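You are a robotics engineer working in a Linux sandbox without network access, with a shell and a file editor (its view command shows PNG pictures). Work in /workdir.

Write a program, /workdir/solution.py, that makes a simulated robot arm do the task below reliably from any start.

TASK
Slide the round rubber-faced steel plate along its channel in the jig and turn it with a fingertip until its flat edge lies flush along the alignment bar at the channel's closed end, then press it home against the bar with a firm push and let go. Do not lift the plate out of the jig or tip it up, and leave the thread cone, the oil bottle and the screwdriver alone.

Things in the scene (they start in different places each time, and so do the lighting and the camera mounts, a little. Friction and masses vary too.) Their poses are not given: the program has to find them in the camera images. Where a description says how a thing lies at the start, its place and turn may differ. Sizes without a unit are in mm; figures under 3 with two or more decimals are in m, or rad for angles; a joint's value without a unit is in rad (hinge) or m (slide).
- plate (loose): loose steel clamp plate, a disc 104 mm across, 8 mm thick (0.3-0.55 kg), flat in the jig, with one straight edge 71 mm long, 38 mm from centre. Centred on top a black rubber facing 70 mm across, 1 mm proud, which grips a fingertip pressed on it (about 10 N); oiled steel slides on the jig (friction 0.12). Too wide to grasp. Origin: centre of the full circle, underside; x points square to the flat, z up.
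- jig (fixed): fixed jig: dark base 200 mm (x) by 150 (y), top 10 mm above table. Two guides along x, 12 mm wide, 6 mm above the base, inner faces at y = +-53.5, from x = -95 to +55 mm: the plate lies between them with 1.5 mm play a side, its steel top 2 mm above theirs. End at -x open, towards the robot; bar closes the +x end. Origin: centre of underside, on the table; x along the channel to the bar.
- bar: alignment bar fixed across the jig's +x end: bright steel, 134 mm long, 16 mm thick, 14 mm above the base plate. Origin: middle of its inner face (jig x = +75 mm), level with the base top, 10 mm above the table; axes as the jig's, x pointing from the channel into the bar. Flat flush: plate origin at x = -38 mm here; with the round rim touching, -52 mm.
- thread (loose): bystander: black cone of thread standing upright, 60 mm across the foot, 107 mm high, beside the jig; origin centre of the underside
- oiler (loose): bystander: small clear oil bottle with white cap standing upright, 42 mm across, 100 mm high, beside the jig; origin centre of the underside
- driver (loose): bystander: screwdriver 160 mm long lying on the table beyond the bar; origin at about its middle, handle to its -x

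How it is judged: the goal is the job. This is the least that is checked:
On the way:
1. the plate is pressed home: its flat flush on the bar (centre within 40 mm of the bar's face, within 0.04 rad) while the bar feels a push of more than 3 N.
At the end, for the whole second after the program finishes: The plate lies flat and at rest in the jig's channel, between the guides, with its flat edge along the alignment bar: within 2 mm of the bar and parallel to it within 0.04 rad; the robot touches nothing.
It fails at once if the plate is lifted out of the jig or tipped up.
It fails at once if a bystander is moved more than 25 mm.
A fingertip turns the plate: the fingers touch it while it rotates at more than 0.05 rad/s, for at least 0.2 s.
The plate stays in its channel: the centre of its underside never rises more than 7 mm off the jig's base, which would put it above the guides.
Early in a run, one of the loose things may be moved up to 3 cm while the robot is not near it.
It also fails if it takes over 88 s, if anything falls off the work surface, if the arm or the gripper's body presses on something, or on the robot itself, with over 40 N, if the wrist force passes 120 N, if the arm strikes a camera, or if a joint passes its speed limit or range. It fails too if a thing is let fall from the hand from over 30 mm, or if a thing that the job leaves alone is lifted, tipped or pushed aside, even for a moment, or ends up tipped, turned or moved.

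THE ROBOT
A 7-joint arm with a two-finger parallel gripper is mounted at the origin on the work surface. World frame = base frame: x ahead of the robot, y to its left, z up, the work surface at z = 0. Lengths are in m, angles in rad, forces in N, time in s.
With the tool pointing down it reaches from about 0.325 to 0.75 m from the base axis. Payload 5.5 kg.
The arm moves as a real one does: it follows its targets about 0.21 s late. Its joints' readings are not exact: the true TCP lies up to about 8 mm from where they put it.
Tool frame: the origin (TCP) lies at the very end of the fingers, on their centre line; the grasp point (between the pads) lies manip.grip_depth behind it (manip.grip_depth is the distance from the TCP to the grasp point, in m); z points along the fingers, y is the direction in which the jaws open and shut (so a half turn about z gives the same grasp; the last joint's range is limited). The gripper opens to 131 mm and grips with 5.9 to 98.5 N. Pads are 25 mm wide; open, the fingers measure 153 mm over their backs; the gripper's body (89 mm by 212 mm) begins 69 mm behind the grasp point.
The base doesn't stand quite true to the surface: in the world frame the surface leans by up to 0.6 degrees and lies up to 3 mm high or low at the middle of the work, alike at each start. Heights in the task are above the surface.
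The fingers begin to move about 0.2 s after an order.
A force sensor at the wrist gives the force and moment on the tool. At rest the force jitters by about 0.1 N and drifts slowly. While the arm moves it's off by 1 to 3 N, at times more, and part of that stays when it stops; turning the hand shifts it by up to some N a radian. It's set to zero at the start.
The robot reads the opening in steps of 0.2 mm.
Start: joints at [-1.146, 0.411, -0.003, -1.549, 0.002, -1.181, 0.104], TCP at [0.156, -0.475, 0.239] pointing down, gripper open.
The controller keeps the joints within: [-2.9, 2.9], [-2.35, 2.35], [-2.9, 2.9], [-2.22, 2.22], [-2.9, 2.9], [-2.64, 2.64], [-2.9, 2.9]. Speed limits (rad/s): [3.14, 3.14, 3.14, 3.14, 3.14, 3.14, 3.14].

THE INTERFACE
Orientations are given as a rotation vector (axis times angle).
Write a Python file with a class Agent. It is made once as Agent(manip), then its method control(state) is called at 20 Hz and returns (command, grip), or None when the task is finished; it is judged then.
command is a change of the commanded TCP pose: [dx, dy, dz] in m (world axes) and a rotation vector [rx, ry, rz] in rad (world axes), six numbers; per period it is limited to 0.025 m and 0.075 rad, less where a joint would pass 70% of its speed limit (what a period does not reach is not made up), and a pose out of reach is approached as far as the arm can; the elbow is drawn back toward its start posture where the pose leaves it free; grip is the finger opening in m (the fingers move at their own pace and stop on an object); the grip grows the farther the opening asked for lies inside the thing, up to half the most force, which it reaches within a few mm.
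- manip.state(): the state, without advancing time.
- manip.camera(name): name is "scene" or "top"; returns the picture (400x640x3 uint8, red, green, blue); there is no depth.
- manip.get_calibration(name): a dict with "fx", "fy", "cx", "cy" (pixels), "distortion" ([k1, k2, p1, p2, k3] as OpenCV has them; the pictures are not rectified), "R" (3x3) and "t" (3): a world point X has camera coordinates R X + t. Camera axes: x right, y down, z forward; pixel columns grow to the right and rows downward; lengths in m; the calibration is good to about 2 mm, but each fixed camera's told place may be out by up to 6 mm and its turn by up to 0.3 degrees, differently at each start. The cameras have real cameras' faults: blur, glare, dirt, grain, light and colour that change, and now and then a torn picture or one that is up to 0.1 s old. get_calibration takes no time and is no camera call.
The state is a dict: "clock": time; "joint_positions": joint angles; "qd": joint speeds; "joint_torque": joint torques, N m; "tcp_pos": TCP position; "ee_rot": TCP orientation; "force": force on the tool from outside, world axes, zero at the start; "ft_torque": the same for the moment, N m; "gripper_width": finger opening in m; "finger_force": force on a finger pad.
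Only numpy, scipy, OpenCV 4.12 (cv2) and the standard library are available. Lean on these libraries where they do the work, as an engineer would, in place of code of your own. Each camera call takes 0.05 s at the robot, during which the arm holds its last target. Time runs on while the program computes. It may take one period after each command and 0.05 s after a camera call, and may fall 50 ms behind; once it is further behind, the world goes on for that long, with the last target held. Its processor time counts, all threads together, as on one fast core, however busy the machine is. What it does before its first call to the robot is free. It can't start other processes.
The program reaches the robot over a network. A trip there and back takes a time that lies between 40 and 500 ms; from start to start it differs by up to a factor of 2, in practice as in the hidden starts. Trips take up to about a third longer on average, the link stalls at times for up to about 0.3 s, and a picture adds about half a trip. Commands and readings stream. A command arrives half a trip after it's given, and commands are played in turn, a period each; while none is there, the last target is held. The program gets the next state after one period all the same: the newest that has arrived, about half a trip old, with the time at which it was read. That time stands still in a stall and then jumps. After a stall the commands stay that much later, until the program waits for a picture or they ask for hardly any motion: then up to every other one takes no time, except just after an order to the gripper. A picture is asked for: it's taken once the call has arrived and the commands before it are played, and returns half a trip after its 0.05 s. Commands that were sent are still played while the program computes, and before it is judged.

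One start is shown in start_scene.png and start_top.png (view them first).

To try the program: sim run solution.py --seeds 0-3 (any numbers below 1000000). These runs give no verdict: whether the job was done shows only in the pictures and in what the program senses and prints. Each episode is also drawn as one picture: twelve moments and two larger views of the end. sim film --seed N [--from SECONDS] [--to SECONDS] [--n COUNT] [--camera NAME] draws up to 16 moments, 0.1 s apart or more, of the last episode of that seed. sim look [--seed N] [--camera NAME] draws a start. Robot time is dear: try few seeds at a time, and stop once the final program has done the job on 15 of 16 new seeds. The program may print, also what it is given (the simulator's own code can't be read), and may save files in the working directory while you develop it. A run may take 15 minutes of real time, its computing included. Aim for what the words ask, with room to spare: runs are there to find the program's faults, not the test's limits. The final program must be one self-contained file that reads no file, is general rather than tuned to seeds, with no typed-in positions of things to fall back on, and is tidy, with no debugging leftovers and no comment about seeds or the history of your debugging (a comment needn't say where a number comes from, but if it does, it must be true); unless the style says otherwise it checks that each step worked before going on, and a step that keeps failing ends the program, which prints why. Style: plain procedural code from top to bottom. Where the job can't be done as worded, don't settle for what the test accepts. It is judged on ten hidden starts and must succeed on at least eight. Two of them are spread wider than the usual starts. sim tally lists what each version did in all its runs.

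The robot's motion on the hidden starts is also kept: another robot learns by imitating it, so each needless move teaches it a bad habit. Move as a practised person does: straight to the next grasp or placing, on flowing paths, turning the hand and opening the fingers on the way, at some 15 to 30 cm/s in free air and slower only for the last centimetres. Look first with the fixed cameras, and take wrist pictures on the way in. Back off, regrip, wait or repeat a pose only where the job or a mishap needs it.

View /workdir/start_scene.png

View /workdir/start_top.png

```bash
cd /workdir; ls -la; sim --help; sim run --help; sim look --help; sim film --help; nproc; python3 -c "import matplotlib; print(matplotlib.__version__)"
```

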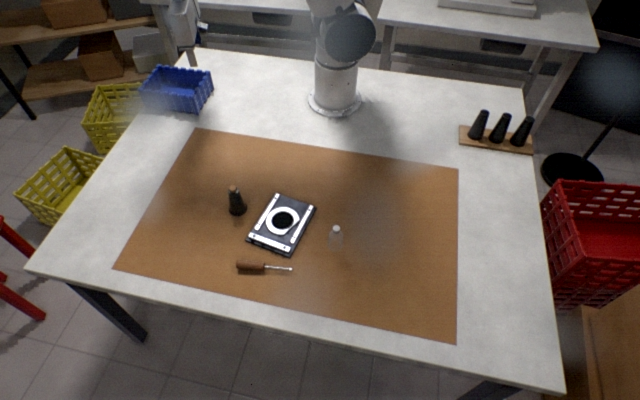

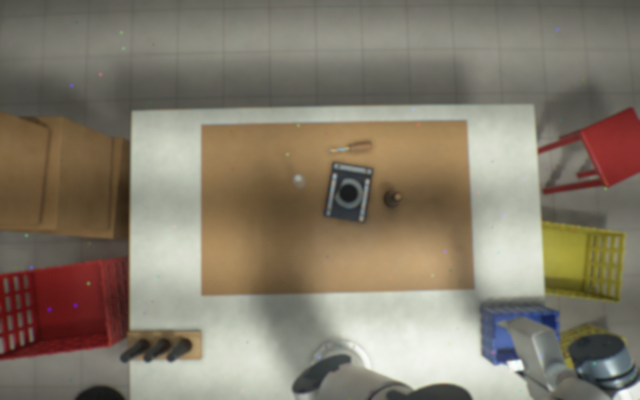

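```text
total 616
drwxr-xr-x  3 agent agent   4096 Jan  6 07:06 .
drwxr-xr-x 23 root  root    4096 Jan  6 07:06 ..
drwxr-xr-x  2 agent agent   4096 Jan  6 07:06 pics
-rw-r--r--  1 agent agent 350882 Jan  1  1970 start_scene.png
-rw-r--r--  1 agent agent 263168 Jan  1  1970 start_top.png
usage: sim [-h] {run,look,film,tally} ...

positional arguments:
  {run,look,film,tally}

options:
  -h, --help            show this help message and exit
usage: sim run [-h] [--seeds SEEDS] [--film] program

positional arguments:
  program

options:
  -h, --help     show this help message and exit
  --seeds SEEDS
  --film
usage: sim look [-h] [--seed SEED] [--camera CAMERA]

options:
  -h, --help       show this help message and exit
  --seed SEED
  --camera CAMERA
usage: sim film [-h] [--seed SEED] [--from START] [--to STOP] [--n N]
                [--camera CAMERA]

options:
  -h, --help       show this help message and exit
  --seed SEED
  --from START
  --to STOP
  --n N
  --camera CAMERA
4
Traceback (most recent call last):
  File "<string>", line 1, in <module>
    import matplotlib; print(matplotlib.__version__)
    ^^^^^^^^^^^^^^^^^
ModuleNotFoundError: No module named 'matplotlib'
```

```bash
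cd /workdir; mkdir -p data; cat > probe.py <<'E'
import numpy as np, cv2, pickle, time, os
class Agent:
    def __init__(s, m):
        s.m=m
        print([a for a in dir(m) if not a.startswith('_')], m.grip_depth)
        st=m.state(); print(st)
        d={'cal':{n:m.get_calibration(n) for n in('scene','top')},'im':{'scene':[],'top':[]}}
        for i in range(4):
            for n in ('scene','top'):
                d['im'][n].append(m.camera(n)); print(n, m.state()['clock'],end=' ')
        print(d['cal'])
        pickle.dump(d,open('data/p%d.pkl'%(time.time()*1000),'wb'))
    def control(s,st):
        return None
E
sim run probe.py --seeds 0-7; ls data pics; sim tally
```

```text
seed 0: ran (3.51 s)
  peaks (forces smoothed over 0.04 s; joint_speed as a share of its limit): {'wrist_N': 0.63, 'joint_speed': 0.0}
  printed:
    ['Unreachable', 'camera', 'get_calibration', 'grip_depth', 'state'] 0.0115
    {'clock': 0.0, 'joint_positions': array([-1.14636775,  0.41823073, -0.00204795, -1.55598694,  0.00278683,
           -1.1811071 ,  0.10391026]), 'qd': array([-3.59872228e-03,  1.23284949e-04, -2.88783093e-03, -4.16028966e-04,
           -2.11734763e-05,  1.57926595e-03,  3.48518022e-04]), 'joint_torque': array([ 4.64877122e-02, -5.67523602e+01, -4.91048352e+00,  2.18941444e+01,
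           -1.87692393e+00, -1.40134845e-01,  4.24208611e-03]), 'tcp_pos': array([ 0.15509131, -0.47077392,  0.23274263]), 'ee_rot': array([-2.53793573,  1.8373238 ,  0.01728588]), 'force': array([0., 0., 0.]), 'ft_torque': array([-0.00149189, -0.00096501, -0.00224404]), 'finger_force': 0.0, 'gripper_width': 0.13112100000000002}
    scene 0.2 top 0.4833 scene 0.7583 top 1.025 scene 1.3083 top 1.5833 scene 1.8583 top 2.125 {'scene': {'fx': 393.66, 'fy': 392.64, 'cx': 311.07, 'cy': 201.75, 'distortion': array([-0.05142,  0.05377, -0.00019,  0.00067, -0.01749]), 'R': array([[-0.23298112,  0.9724079 ,  0.01194482],
           [ 0.78513362,  0.19533108, -0.58771675],
           [-0.5738336 , -0.12754863, -0.80897858]]), 't': array([ 0.08529227, -0.42834536,  1.60587995])}, 'top': {'fx': 334.8571428571429, 'fy': 334.8571428571429, 'cx': 323.5, 'cy': 208.64285714285714, 'distortion': array([-0.0303,  0.    ,  0.    ,  0.    ,  0.    ]), 'R': array([[-0.00735111, -0.9999708 , -0.00208812],
           [-0.99721485,  0.0074858 , -0.07420587],
           [ 0.07421933,  0.00153681, -0.99724076]]), 't': array([0.03361502, 0.57624505, 1.13803573])}}
seed 1: ran (3.52 s)
  peaks (forces smoothed over 0.04 s; joint_speed as a share of its limit): {'wrist_N': 0.63, 'joint_speed': 0.0}
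  printed:
    ['Unreachable', 'camera', 'get_calibration', 'grip_depth', 'state'] 0.0115
    {'clock': 0.0, 'joint_positions': array([-1.14635935,  0.41823843, -0.00205966, -1.5559953 ,  0.00278921,
           -1.18108488,  0.10389365]), 'qd': array([-3.37573141e-03,  6.89601924e-04,  2.15180916e-05,  9.03174099e-04,
            1.70243391e-04,  4.21769233e-04,  7.85397786e-04]), 'joint_torque': array([ 4.70516947e-02, -5.67481636e+01, -4.90846608e+00,  2.18991399e+01,
           -1.87318568e+00, -1.38523069e-01,  4.17637918e-03]), 'tcp_pos': array([ 0.15509122, -0.4707759 ,  0.23273673]), 'ee_rot': array([-2.53795223,  1.83731   ,  0.01727944]), 'force': array([0., 0., 0.]), 'ft_torque': array([ 0.00221444, -0.00506654,  0.00149899]), 'finger_force': 0.0, 'gripper_width': 0.13112100000000002}
    scene 0.1917 top 0.4583 scene 0.7417 top 1.0417 scene 1.3 top 1.5917 scene 1.875 top 2.15 {'scene': {'fx': 393.66, 'fy': 392.64, 'cx': 311.07, 'cy': 201.75, 'distortion': array([-0.05142,  0.05377, -0.00019,  0.00067, -0.01749]), 'R': array([[-0.19324424,  0.98108086,  0.01170516],
           [ 0.78621083,  0.16197556, -0.59635263],
           [-0.5869661 , -0.10603899, -0.80263724]]), 't': array([ 0.05478944, -0.43536992,  1.57998458])}, 'top': {'fx': 334.8571428571429, 'fy': 334.8571428571429, 'cx': 323.5, 'cy': 208.64285714285714, 'distortion': array([-0.0303,  0.    ,  0.    ,  0.    ,  0.    ]), 'R': array([[-0.02014842, -0.99977493, -0.00664307],
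           [-0.99626487,  0.02063481, -0.0838481 ],
           [ 0.08396631,  0.00492885, -0.9964564 ]]), 't': array([0.05552161, 0.57100455, 1.15476831])}}
seed 2: ran (2.78 s)
  peaks (forces smoothed over 0.04 s; joint_speed as a share of its limit): {'wrist_N': 0.63, 'joint_speed': 0.0}
  printed:
    ['Unreachable', 'camera', 'get_calibration', 'grip_depth', 'state'] 0.0115
    {'clock': 0.0, 'joint_positions': array([-1.14634804,  0.41823872, -0.00205426, -1.55598772,  0.00278006,
           -1.18107814,  0.10389925]), 'qd': array([-1.12321854e-03,  1.29802459e-03, -7.11069037e-04, -1.52773997e-03,
           -1.80024561e-05, -3.56312863e-04,  3.14022470e-04]), 'joint_torque': array([ 4.64120045e-02, -5.67520156e+01, -4.91473818e+00,  2.18940986e+01,
           -1.87577423e+00, -1.39850030e-01, -2.97163116e-04]), 'tcp_pos': array([ 0.15509917, -0.47078131,  0.23273919]), 'ee_rot': array([-2.53797548,  1.83729936,  0.01726548]), 'force': array([0., 0., 0.]), 'ft_torque': array([ 0.0005577 ,  0.00290956, -0.00158465]), 'finger_force': 0.0, 'gripper_width': 0.13112100000000002}
    scene 0.1417 top 0.325 scene 0.5083 top 0.6917 scene 0.875 top 1.05 scene 1.2417 top 1.425 {'scene': {'fx': 393.66, 'fy': 392.64, 'cx': 311.07, 'cy': 201.75, 'distortion': array([-0.05142,  0.05377, -0.00019,  0.00067, -0.01749]), 'R': array([[-0.23239519,  0.97259616, -0.00701317],
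           [ 0.78325269,  0.18286822, -0.59420067],
           [-0.5766348 , -0.14358246, -0.80428625]]), 't': array([ 0.10266431, -0.44129785,  1.60832133])}, 'top': {'fx': 334.8571428571429, 'fy': 334.8571428571429, 'cx': 323.5, 'cy': 208.64285714285714, 'distortion': array([-0.0303,  0.    ,  0.    ,  0.    ,  0.    ]), 'R': array([[ 0.01470765, -0.99965814,  0.02161687],
           [-0.99672846, -0.01637603, -0.07914676],
           [ 0.0794737 , -0.02038209, -0.99662857]]), 't': array([0.02179135, 0.57911343, 1.16279945])}}
seed 3: ran (3.33 s)
  peaks (forces smoothed over 0.04 s; joint_speed as a share of its limit): {'wrist_N': 0.63, 'joint_speed': 0.0}
  printed:
    ['Unreachable', 'camera', 'get_calibration', 'grip_depth', 'state'] 0.0115
    {'clock': 0.0, 'joint_positions': array([-1.14635619,  0.41823721, -0.00206265, -1.55598868,  0.00280051,
           -1.1810893 ,  0.1039019 ]), 'qd': array([-0.0019192 ,  0.00159898, -0.00192586, -0.00117269, -0.00075679,
           -0.00166357,  0.00011516]), 'joint_torque': array([ 5.06726125e-02, -5.67502235e+01, -4.91254720e+00,  2.18902661e+01,
           -1.87588334e+00, -1.37414238e-01,  5.05222038e-03]), 'tcp_pos': array([ 0.15509547, -0.47077539,  0.23273889]), 'ee_rot': array([-2.53793604,  1.83732183,  0.0172676 ]), 'force': array([0., 0., 0.]), 'ft_torque': array([-0.00147381, -0.00204886, -0.00313306]), 'finger_force': 0.0, 'gripper_width': 0.13112100000000002}
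    scene 0.175 top 0.4333 scene 0.6833 top 0.9333 scene 1.1917 top 1.45 scene 1.7 top 1.9583 {'scene': {'fx': 393.66, 'fy': 392.64, 'cx': 311.07, 'cy': 201.75, 'distortion': array([-0.05142,  0.05377, -0.00019,  0.00067, -0.01749]), 'R': array([[-2.24018276e-01,  9.74584930e-01, -1.62931684e-04],
           [ 7.85709994e-01,  1.80504531e-01, -5.91673829e-01],
           [-5.76606987e-01, -1.32673768e-01, -8.06177433e-01]]), 't': array([ 0.09919037, -0.4424811 ,  1.60641241])}, 'top': {'fx': 334.8571428571429, 'fy': 334.8571428571429, 'cx': 323.5, 'cy': 208.64285714285714, 'distortion': array([-0.0303,  0.    ,  0.    ,  0.    ,  0.    ]), 'R': array([[ 0.02334538, -0.99964055, -0.01318215],
           [-0.99851739, -0.02266653, -0.04948989],
           [ 0.04917331,  0.01431796, -0.99868763]]), 't': array([0.04242211, 0.55728397, 1.17842091])}}
seed 4: ran (2.93 s)
  peaks (forces smoothed over 0.04 s; joint_speed as a share of its limit): {'wrist_N': 0.63, 'joint_speed': 0.0}
  printed:
    ['Unreachable', 'camera', 'get_calibration', 'grip_depth', 'state'] 0.0115
    {'clock': 0.0, 'joint_positions': array([-1.14635737,  0.41823879, -0.00205663, -1.55598194,  0.00279096,
           -1.18108988,  0.10388367]), 'qd': array([-2.51470259e-03,  7.76598838e-05, -2.32499666e-03, -5.63884198e-05,
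           -1.71942266e-04, -1.04119351e-03,  1.11208041e-04]), 'joint_torque': array([ 4.79180150e-02, -5.67554119e+01, -4.91408076e+00,  2.18948682e+01,
           -1.87779241e+00, -1.34325336e-01, -1.31378061e-03]), 'tcp_pos': array([ 0.15509634, -0.47077966,  0.23274047]), 'ee_rot': array([-2.53796644,  1.83729303,  0.01726631]), 'force': array([0., 0., 0.]), 'ft_torque': array([ 0.0058194 , -0.00417974,  0.00624937]), 'finger_force': 0.0, 'gripper_width': 0.13112100000000002}
    scene 0.1583 top 0.3667 scene 0.5667 top 0.775 scene 0.975 top 1.1667 scene 1.375 top 1.5833 {'scene': {'fx': 393.66, 'fy': 392.64, 'cx': 311.07, 'cy': 201.75, 'distortion': array([-0.05142,  0.05377, -0.00019,  0.00067, -0.01749]), 'R': array([[-2.12401066e-01,  9.77182542e-01,  2.60252265e-04],
           [ 7.75191173e-01,  1.68658224e-01, -6.08796393e-01],
           [-5.94949101e-01, -1.29107258e-01, -7.93326467e-01]]), 't': array([ 0.05815754, -0.41132264,  1.61780938])}, 'top': {'fx': 334.8571428571429, 'fy': 334.8571428571429, 'cx': 323.5, 'cy': 208.64285714285714, 'distortion': array([-0.0303,  0.    ,  0.    ,  0.    ,  0.    ]), 'R': array([[ 0.01194364, -0.99974462, -0.01918463],
           [-0.99610566, -0.01021968, -0.08757327],
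           [ 0.08735484,  0.02015586, -0.99597333]]), 't': array([0.04231366, 0.57779603, 1.15549222])}}
seed 5: ran (3.17 s)
  peaks (forces smoothed over 0.04 s; joint_speed as a share of its limit): {'wrist_N': 0.63, 'joint_speed': 0.0}
  printed:
    ['Unreachable', 'camera', 'get_calibration', 'grip_depth', 'state'] 0.0115
    {'clock': 0.0, 'joint_positions': array([-1.14635556,  0.41822988, -0.00205882, -1.55600149,  0.00279255,
           -1.18110043,  0.10388112]), 'qd': array([-2.82175626e-03, -5.96900849e-04, -1.16120848e-03, -4.39800584e-04,
           -8.46304344e-05, -2.65899975e-03, -7.72917668e-04]), 'joint_torque': array([ 4.96683920e-02, -5.67564311e+01, -4.91023454e+00,  2.18883344e+01,
           -1.87854969e+00, -1.40892240e-01,  5.95464110e-03]), 'tcp_pos': array([ 0.15509116, -0.47076724,  0.23273879]), 'ee_rot': array([-2.53795889,  1.83728424,  0.01729454]), 'force': array([0., 0., 0.]), 'ft_torque': array([-0.00049181,  0.00131641,  0.00211022]), 'finger_force': 0.0, 'gripper_width': 0.13112100000000002}
    scene 0.175 top 0.4 scene 0.6417 top 0.875 scene 1.1083 top 1.3417 scene 1.575 top 1.8 {'scene': {'fx': 393.66, 'fy': 392.64, 'cx': 311.07, 'cy': 201.75, 'distortion': array([-0.05142,  0.05377, -0.00019,  0.00067, -0.01749]), 'R': array([[-0.2443767 ,  0.96951309,  0.01801122],
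           [ 0.78092559,  0.20778425, -0.58905087],
           [-0.57483497, -0.12988488, -0.80789521]]), 't': array([ 0.10765943, -0.43486612,  1.59704412])}, 'top': {'fx': 334.8571428571429, 'fy': 334.8571428571429, 'cx': 323.5, 'cy': 208.64285714285714, 'distortion': array([-0.0303,  0.    ,  0.    ,  0.    ,  0.    ]), 'R': array([[-0.01611515, -0.99978087,  0.01336057],
           [-0.99746729,  0.01514916, -0.06949469],
           [ 0.06927706, -0.01444664, -0.99749285]]), 't': array([0.04178847, 0.56365289, 1.15426329])}}
seed 6: ran (3.12 s)
  peaks (forces smoothed over 0.04 s; joint_speed as a share of its limit): {'wrist_N': 0.63, 'joint_speed': 0.0}
  printed:
    ['Unreachable', 'camera', 'get_calibration', 'grip_depth', 'state'] 0.0115
    {'clock': 0.0, 'joint_positions': array([-1.14636851,  0.4182285 , -0.00205912, -1.55599228,  0.00277727,
           -1.18107959,  0.10389566]), 'qd': array([-1.97327928e-03, -4.17169858e-05, -2.11154225e-03,  5.64057187e-05,
           -4.46423839e-04, -1.13435911e-03,  2.55619783e-04]), 'joint_torque': array([ 5.14769063e-02, -5.67483811e+01, -4.91030442e+00,  2.18948972e+01,
           -1.88040404e+00, -1.37698926e-01,  1.24641889e-03]), 'tcp_pos': array([ 0.15508544, -0.47078374,  0.23274332]), 'ee_rot': array([-2.53796164,  1.83732851,  0.01726313]), 'force': array([0., 0., 0.]), 'ft_torque': array([0.00256021, 0.00093169, 0.00118744]), 'finger_force': 0.0, 'gripper_width': 0.13112100000000002}
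    scene 0.1583 top 0.3667 scene 0.5833 top 0.7917 scene 0.95 top 1.3417 scene 1.5583 top 1.7667 {'scene': {'fx': 393.66, 'fy': 392.64, 'cx': 311.07, 'cy': 201.75, 'distortion': array([-0.05142,  0.05377, -0.00019,  0.00067, -0.01749]), 'R': array([[-0.21073521,  0.97752117,  0.00655981],
           [ 0.79048425,  0.17435367, -0.58714176],
           [-0.57508723, -0.11854601, -0.80945755]]), 't': array([ 0.06748106, -0.43614759,  1.60031754])}, 'top': {'fx': 334.8571428571429, 'fy': 334.8571428571429, 'cx': 323.5, 'cy': 208.64285714285714, 'distortion': array([-0.0303,  0.    ,  0.    ,  0.    ,  0.    ]), 'R': array([[ 0.01272871, -0.99991744, -0.00175971],
           [-0.99823528, -0.01260517, -0.05802969],
           [ 0.05800271,  0.00249525, -0.99831331]]), 't': array([0.019511  , 0.57869399, 1.16047889])}}
seed 7: ran (3.08 s)
  peaks (forces smoothed over 0.04 s; joint_speed as a share of its limit): {'wrist_N': 0.63, 'joint_speed': 0.0}
  printed:
    ['Unreachable', 'camera', 'get_calibration', 'grip_depth', 'state'] 0.0115
    {'clock': 0.0, 'joint_positions': array([-1.14636543,  0.41823907, -0.00206091, -1.55600472,  0.00279103,
           -1.18109771,  0.10389522]), 'qd': array([-0.00200478,  0.00088869, -0.00037352, -0.00128997, -0.00019486,
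           -0.00013915, -0.00045984]), 'joint_torque': array([ 5.50986485e-02, -5.67549255e+01, -4.91728396e+00,  2.18987807e+01,
           -1.87810096e+00, -1.44646580e-01,  4.55052481e-03]), 'tcp_pos': array([ 0.15508421, -0.47076756,  0.23273347]), 'ee_rot': array([-2.53793327,  1.83731464,  0.01730949]), 'force': array([0., 0., 0.]), 'ft_torque': array([-0.00312518,  0.00209289,  0.00566976]), 'finger_force': 0.0, 'gripper_width': 0.13112100000000002}
    scene 0.1667 top 0.3917 scene 0.6083 top 0.8333 scene 1.0667 top 1.2917 scene 1.5 top 1.725 {'scene': {'fx': 393.66, 'fy': 392.64, 'cx': 311.07, 'cy': 201.75, 'distortion': array([-0.05142,  0.05377, -0.00019,  0.00067, -0.01749]), 'R': array([[-0.20663225,  0.97837149, -0.00960927],
           [ 0.7883346 ,  0.16066333, -0.59389886],
           [-0.57950985, -0.13029398, -0.80448232]]), 't': array([ 0.08799592, -0.4346173 ,  1.57188568])}, 'top': {'fx': 334.8571428571429, 'fy': 334.8571428571429, 'cx': 323.5, 'cy': 208.64285714285714, 'distortion': array([-0.0303,  0.    ,  0.    ,  0.    ,  0.    ]), 'R': array([[ 0.02974117, -0.99938831, -0.01839739],
           [-0.99580067, -0.02803006, -0.08715131],
           [ 0.08658232,  0.02091211, -0.99602519]]), 't': array([0.03644966, 0.57166432, 1.13694384])}}
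8 run
data:
p1799219215044.pkl
p1799219215115.pkl
p1799219215671.pkl
p1799219215690.pkl
p1799219220577.pkl
p1799219220597.pkl
p1799219220952.pkl
p1799219221211.pkl

pics:
version 1, probe.py: 8 runs, on seeds 0-7; peak wrist force 1 N, highest fall 0 mm, largest shift of a thing to be left alone 0 mm
The program as it stands hasn't run.
```

```bash
cd /workdir; cat > dev.py <<'E'
import numpy as np, cv2, pickle, glob
def proj(c,P):
    P=np.asarray(P,float); Q=P@c['R'].T+c['t']; x=Q[...,0]/Q[...,2]; y=Q[...,1]/Q[...,2]
    k1,k2,p1,p2,k3=c['distortion']; r=x*x+y*y; f=1+r*(k1+r*(k2+r*k3))
    return np.stack([c['fx']*(x*f+2*p1*x*y+p2*(r+2*x*x))+c['cx'],c['fy']*(y*f+p1*(r+2*y*y)+2*p2*x*y)+c['cy']],-1)
def ortho(im,c,x0,y0,half,res,z):
    g=np.arange(-half,half,res); X,Y=np.meshgrid(x0-g,y0-g,indexing='ij')
    uv=proj(c,np.stack([X,Y,0*X+z],-1)).astype('f4')
    return cv2.remap(im,uv[...,0],uv[...,1],cv2.INTER_CUBIC)
E
cat > v.py <<'E'
from dev import *
rows=[]
for f in sorted(glob.glob('data/p*.pkl')):
    d=pickle.load(open(f,'rb'))
    rows.append(np.vstack([ortho(d['im'][n][0],d['cal'][n],.56,0,.25,.00125,.018) for n in('scene','top')]))
cv2.imwrite('o.png',np.vstack([np.hstack(rows[:4]),np.hstack(rows[4:8])])[...,::-1])
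E
python3 v.py
```

View /workdir/o.png

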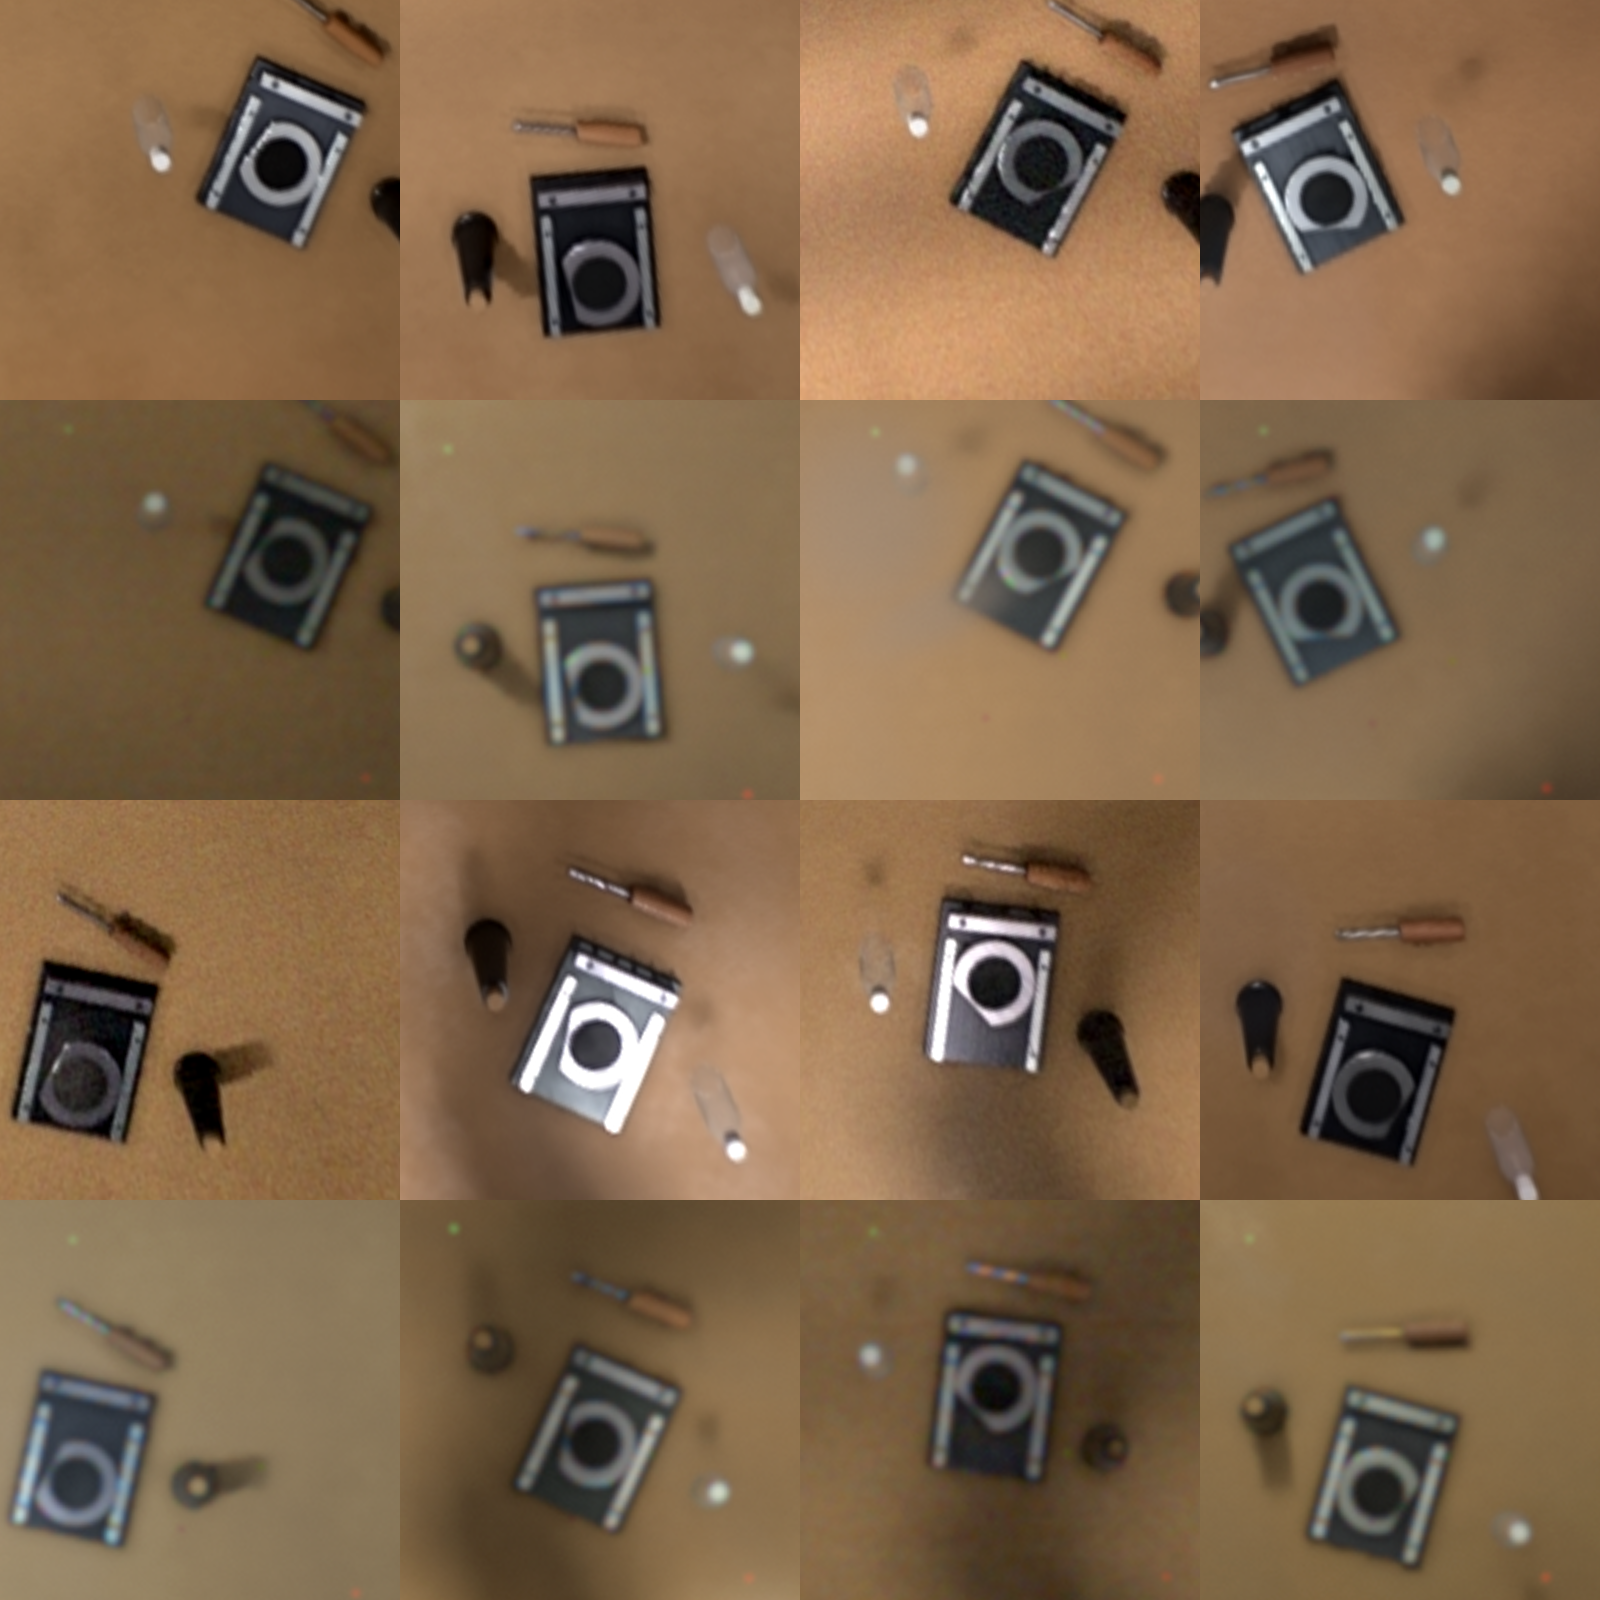

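```bash
cd /workdir; cat > vis.py <<'E'
import numpy as np, cv2
from scipy.optimize import least_squares
from scipy.special import expit
from dev import proj as project

def rot2(a):
    return np.array([[np.cos(a), -np.sin(a)], [np.sin(a), np.cos(a)]])

def rays(cal, uv):
    K = np.array([[cal['fx'], 0, cal['cx']], [0, cal['fy'], cal['cy']], [0, 0, 1]])
    n = cv2.undistortPoints(np.asarray(uv, float).reshape(-1, 1, 2), K, cal['distortion'])[:, 0]
    d = np.c_[n, np.ones(len(n))] @ cal['R']
    eye = -cal['R'].T @ cal['t']
    slope = d[:, :2] / d[:, 2:]
    return eye[:2] - slope * eye[2], slope

def box(x, y, x0, x1, y0, y1):
    return np.minimum(np.minimum(x - x0, x1 - x), np.minimum(y - y0, y1 - y))

def find_jig(pics, cals):
    res=.005
    X, Y = np.meshgrid(np.arange(.2, .95, res), np.arange(-.5, .5, res), indexing='ij')
    maps=[]
    for n in pics:
        uv = project(cals[n], np.dstack([X, Y, 0*X+.016])).astype('f4')
        g = np.sqrt(cv2.remap(pics[n], uv[...,0], uv[...,1], cv2.INTER_LINEAR)[...,0].astype('f4'))
        maps.append(cv2.GaussianBlur(g,(0,0),.8))
    g = np.arange(-27, 28)*res
    gx, gy = np.meshgrid(g, g, indexing='ij')
    best=(-1,)
    for yaw in np.arange(-1.3,1.31,.1):
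        x = gx*np.cos(yaw)+gy*np.sin(yaw); y = np.abs(gy*np.cos(yaw)-gx*np.sin(yaw))
        s=lambda d: expit(d/.002)
        t = 1 - s(box(x,y,-.1,.1,-1,.075)) + s(box(x,y,-.095,.055,.0535,.0655)) + s(box(x,y,.075,.091,-1,.067)) + .25*s(box(x,y,-.08,.06,-1,.05))
        sc = sum(cv2.matchTemplate(m, t.astype('f4'), cv2.TM_CCOEFF_NORMED) for m in maps)/len(maps)
        i,j = np.unravel_index(sc.argmax(), sc.shape)
        if sc[i,j]>best[0]: best=(sc[i,j], X[i+27,j+27], Y[i+27,j+27], yaw)
    return best

def patch(pic, cal, jig):
    """Pixels on and round the jig"""
    c = np.array([[-.11,-.085],[.112,-.085],[.112,.085],[-.11,.085]]) @ rot2(jig[2]).T + jig[:2]
    uv = project(cal, np.c_[c, np.full(4,.008)])
    m = np.zeros(pic.shape[:2], 'u1'); cv2.fillConvexPoly(m, np.round(uv).astype('i4'), 1)
    v,u = np.nonzero(m)
    foot, slope = rays(cal, np.c_[u,v])
    return foot.astype('f4'), slope.astype('f4'), pic[v,u].astype('f4').mean(1), (v,u)

def layers(foot, slope, jig, plate, blur):
    R = rot2(jig[2]).astype('f4')
    fx,fy = R.T@(foot - np.float32(jig[:2])).T; sx,sy = R.T@slope.T
    px,py,pa = map(float,plate); c,s=float(np.cos(pa)),float(np.sin(pa)); blur=float(blur)
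    at = lambda z: (fx+z*sx, fy+z*sy)
    def disc(z):
        x,y = at(z); x=x-px; y=y-py
        return np.minimum(.052-np.sqrt(x*x+y*y), .038-x*c-y*s)
    base = lambda z: box(*at(z), -.1,.1,-.075,.075)
    left = lambda z: box(*at(z), -.095,.055,.0535,.0655)
    right = lambda z: box(*at(z), -.095,.055,-.0655,-.0535)
    bar = lambda z: box(*at(z), .075,.091,-.067,.067)
    x,y = at(.019)
    d = [np.maximum(base(0.),base(.01)), base(.01), np.maximum(disc(.01),disc(.018)), left(.016), right(.016), disc(.018), .035-np.sqrt((x-px)**2+(y-py)**2), np.maximum(bar(.01),bar(.024)), bar(.024)]
    cov = .5+.5*np.tanh(np.array(d)/blur)
    # later layers hide earlier ones
    w = np.empty((len(d)+1,len(fx)),'f4'); rest=np.ones(len(fx),'f4')
    w[0]=1
    w[1]=cov[0]; w[2]=cov[1]; w[3]=cov[2]; w[4]=cov[3]; w[5]=cov[4]; w[6]=cov[5]; w[7]=cov[6]; w[8]=cov[7]; w[9]=cov[8]
    x,y=at(.01)
    return np.vstack([w, x*10, y*10, w[2]*x*10, w[2]*y*10])

def resid(p, pt, jig=None):
    A = layers(pt[0], pt[1], p[:3], p[3:6], p[6]).astype(float)
    k = np.linalg.solve(A@A.T+1e-2*np.eye(len(A)), A@pt[2])
    return k@A-pt[2]

STEP=np.array([.002,.002,.02,.002,.002,.05,.0005])
def refine(p, pt, free, n=8):
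    p=np.array(p,float); free=np.array(free)
    def f(u):
        q=p.copy(); q[free]+=u*STEP[free]; return resid(q,pt)
    def J(u):
        r=f(u); return np.array([(f(u+.05*e)-r)/.05 for e in np.eye(len(u))]).T
    s=least_squares(f,np.zeros(len(free)),J,max_nfev=n,xtol=1e-2,ftol=2e-3)
    p[free]+=s.x*STEP[free]
    return p, s.fun

def fit(pic, cal, jig):
    pt = patch(pic, cal, np.array(jig))
    sub=tuple(a[::3] for a in pt[:3])
    p=np.r_[jig,0,0,0,.005]
    cost=lambda q:(resid(q,sub)**2).sum()
    xs=np.arange(-.07,.041,.01)
    p[3]=xs[np.argmin([cost(np.r_[p[:3],x,0,0,.006]) for x in xs])]
    p,_=refine(p,sub,[0,1,2,3,4],5)
    an=np.arange(-np.pi,np.pi,np.pi/8)
    cs=[cost(np.r_[p[:5],a,.004]) for a in an]
    p[5]=an[np.argmin(cs)]; p[6]=.004
    p,r=refine(p,pt,range(7))
    return p,r,pt
E
cat > v2.py <<'E'
from dev import *
from vis import *
import time
np.set_printoptions(precision=4,suppress=True,linewidth=150); cv2.setNumThreads(1)
rows=[]
for f in sorted(glob.glob('data/p*.pkl')):
    d=pickle.load(open(f,'rb')); row=[]
    t=time.process_time(); b=find_jig({n:d['im'][n][0] for n in d['im']},d['cal']); print(np.array(b),time.process_time()-t)
    for n in('scene','top'):
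        for k in range(3):
            t=time.process_time(); p,r,pt=fit(d['im'][n][k],d['cal'][n],b[1:]); print('  ',n,p,round(r.std()/pt[2].std(),3),round(time.process_time()-t,3))
        g=d['im'][n][k].mean(2); m=g.copy(); m[pt[3]]+=r
        row+=[ortho(a,d['cal'][n],p[0],p[1],.14,.0014,.018) for a in(g,m)]
    rows.append(np.vstack(row))
cv2.imwrite('o.png',np.hstack(rows))
E
OMP_NUM_THREADS=1 python3 v2.py
```

View /workdir/o.png

```text
[ 0.7318  0.615  -0.105  -0.4   ] 0.02978333099999997
   scene [ 0.6131 -0.1036 -0.4025 -0.0082  0.0004  1.369   0.0031] 0.296 0.037
   scene [ 0.6131 -0.1036 -0.4024 -0.0082  0.0004  1.369   0.0031] 0.295 0.035
   scene [ 0.6131 -0.1036 -0.4025 -0.0082  0.0004  1.3691  0.0031] 0.295 0.035
   top [ 0.6165 -0.1111 -0.4133 -0.0081  0.0004  1.3423  0.0061] 0.232 0.039
   top [ 0.6165 -0.1111 -0.4138 -0.008   0.0005  1.3618  0.006 ] 0.227 0.039
   top [ 0.6164 -0.111  -0.4126 -0.0077  0.0004  1.3459  0.0061] 0.217 0.037
[0.77  0.485 0.    0.1  ] 0.025692099999999995
   scene [ 0.4873  0.0044  0.0844 -0.031   0.0001  1.7377  0.0029] 0.263 0.032
   scene [ 0.4873  0.0044  0.0844 -0.031   0.0001  1.7378  0.0029] 0.264 0.032
   scene [ 0.4873  0.0044  0.0844 -0.031   0.0001  1.7375  0.0029] 0.264 0.031
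   top [ 0.4842  0.0008  0.0809 -0.0306  0.0007  1.7365  0.0056] 0.243 0.03
   top [ 0.4842  0.0008  0.0809 -0.0306  0.0006  1.7374  0.0056] 0.24 0.031
   top [ 0.4842  0.0008  0.0809 -0.0305  0.0006  1.7379  0.0056] 0.241 0.031
[ 0.838  0.615 -0.05  -0.5  ] 0.024045419000000012
   scene [ 0.6067 -0.05   -0.4845  0.0002  0.0011 -2.2265  0.004 ] 0.316 0.03
   scene [ 0.6063 -0.0498 -0.4831  0.0006  0.001  -2.2258  0.0039] 0.315 0.032
   scene [ 0.6065 -0.0499 -0.4851  0.0003  0.0009 -2.2085  0.004 ] 0.318 0.034
   top [ 0.618  -0.0496 -0.487   0.0003  0.001  -2.2474  0.0056] 0.268 0.033
   top [ 0.618  -0.0496 -0.487   0.0003  0.001  -2.2474  0.0056] 0.269 0.033
   top [ 0.618  -0.0496 -0.487   0.0003  0.001  -2.2478  0.0056] 0.268 0.036
[0.6251 0.58   0.1    0.5   ] 0.02478214000000012
   scene [ 0.5812  0.1015  0.4486 -0.0205 -0.0003  2.7624  0.0029] 0.292 0.033
   scene [ 0.5812  0.1015  0.4487 -0.0205 -0.0003  2.7628  0.0028] 0.292 0.032
   scene [ 0.5812  0.1015  0.4487 -0.0205 -0.0003  2.7611  0.0029] 0.294 0.032
   top [ 0.5722  0.1085  0.4481 -0.0218  0.      2.7847  0.005 ] 0.246 0.036
   top [ 0.5721  0.1085  0.4482 -0.0217  0.      2.784   0.005 ] 0.247 0.035
   top [ 0.5722  0.1085  0.448  -0.0218  0.      2.7843  0.0049] 0.245 0.036
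[ 0.7983  0.49    0.145  -0.2   ] 0.024229029000000013
   scene [ 0.4879  0.1446 -0.2123 -0.0342 -0.0003  1.3969  0.0029] 0.299 0.038
   scene [ 0.4878  0.1447 -0.2126 -0.0339 -0.0003  1.3964  0.0028] 0.29 0.037
   scene [ 0.4879  0.1446 -0.2122 -0.0341 -0.0004  1.3862  0.0028] 0.288 0.038
   top [ 0.4875  0.1486 -0.2225 -0.0317 -0.0001  1.2723  0.0056] 0.219 0.039
   top [ 0.4875  0.1486 -0.2226 -0.0317 -0.0001  1.2735  0.0056] 0.218 0.034
   top [ 0.4875  0.1486 -0.2226 -0.0317 -0.0001  1.2741  0.0056] 0.219 0.034
[ 0.5459  0.8    -0.365   1.3   ] 0.02313223799999986
   scene [ 0.8101 -0.371   1.5767 -0.0593 -0.003  -1.2747  0.0095] 0.528 0.046
   scene [ 0.8058 -0.3638  1.5265  0.0381  0.0152  3.3411  0.0119] 0.497 0.046
   scene [ 0.8047 -0.3704  1.5345  0.042   0.0246 -2.7515  0.0134] 0.545 0.049
   top [ 0.8017 -0.3812  1.5994  0.0738 -0.013  -2.4518  0.0088] 0.392 0.043
   top [ 0.8013 -0.3789  1.5962  0.0443 -0.0105 -1.0987  0.0079] 0.435 0.04
   top [ 0.8016 -0.3798  1.5983  0.0607 -0.0123  0.9833  0.0078] 0.406 0.043
[ 0.4749  0.81   -0.28   -1.3   ] 0.02350625899999992
   scene [ 0.8225 -0.3026 -1.5438 -0.0643 -0.0268  2.3847  0.0029] 0.367 0.053
   scene [ 0.8216 -0.302  -1.5397 -0.0639 -0.0222 -3.2073  0.0033] 0.371 0.051
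   scene [ 0.8216 -0.3016 -1.5418 -0.0641 -0.0211  3.1099  0.0032] 0.378 0.048
   top [ 0.8085 -0.3006 -1.5246  0.0133  0.0234 -0.9743  0.0052] 0.284 0.045
   top [ 0.8077 -0.301  -1.5157  0.0351  0.0197 -1.6153  0.0066] 0.281 0.045
   top [ 0.8079 -0.3011 -1.5255  0.0343  0.0179 -1.5524  0.0061] 0.267 0.043
[ 0.8055  0.465   0.025  -0.3   ] 0.02520608000000024
   scene [ 0.463   0.0268 -0.2755 -0.0234 -0.0001 -1.8634  0.0032] 0.25 0.042
   scene [ 0.463   0.0269 -0.2756 -0.0234 -0.     -1.8631  0.0032] 0.248 0.042
   scene [ 0.463   0.0269 -0.2753 -0.0234 -0.0001 -1.8643  0.0032] 0.25 0.043
   top [ 0.4662  0.0216 -0.2724 -0.0211  0.0006 -1.8785  0.0057] 0.236 0.038
   top [ 0.4662  0.0216 -0.2722 -0.0211  0.0006 -1.8767  0.0057] 0.235 0.038
   top [ 0.4662  0.0216 -0.2724 -0.0211  0.0006 -1.8767  0.0057] 0.235 0.038
[ WARN:0@2.610] global loadsave.cpp:1063 imwrite_ Unsupported depth image for selected encoder is fallbacked to CV_8U.
```

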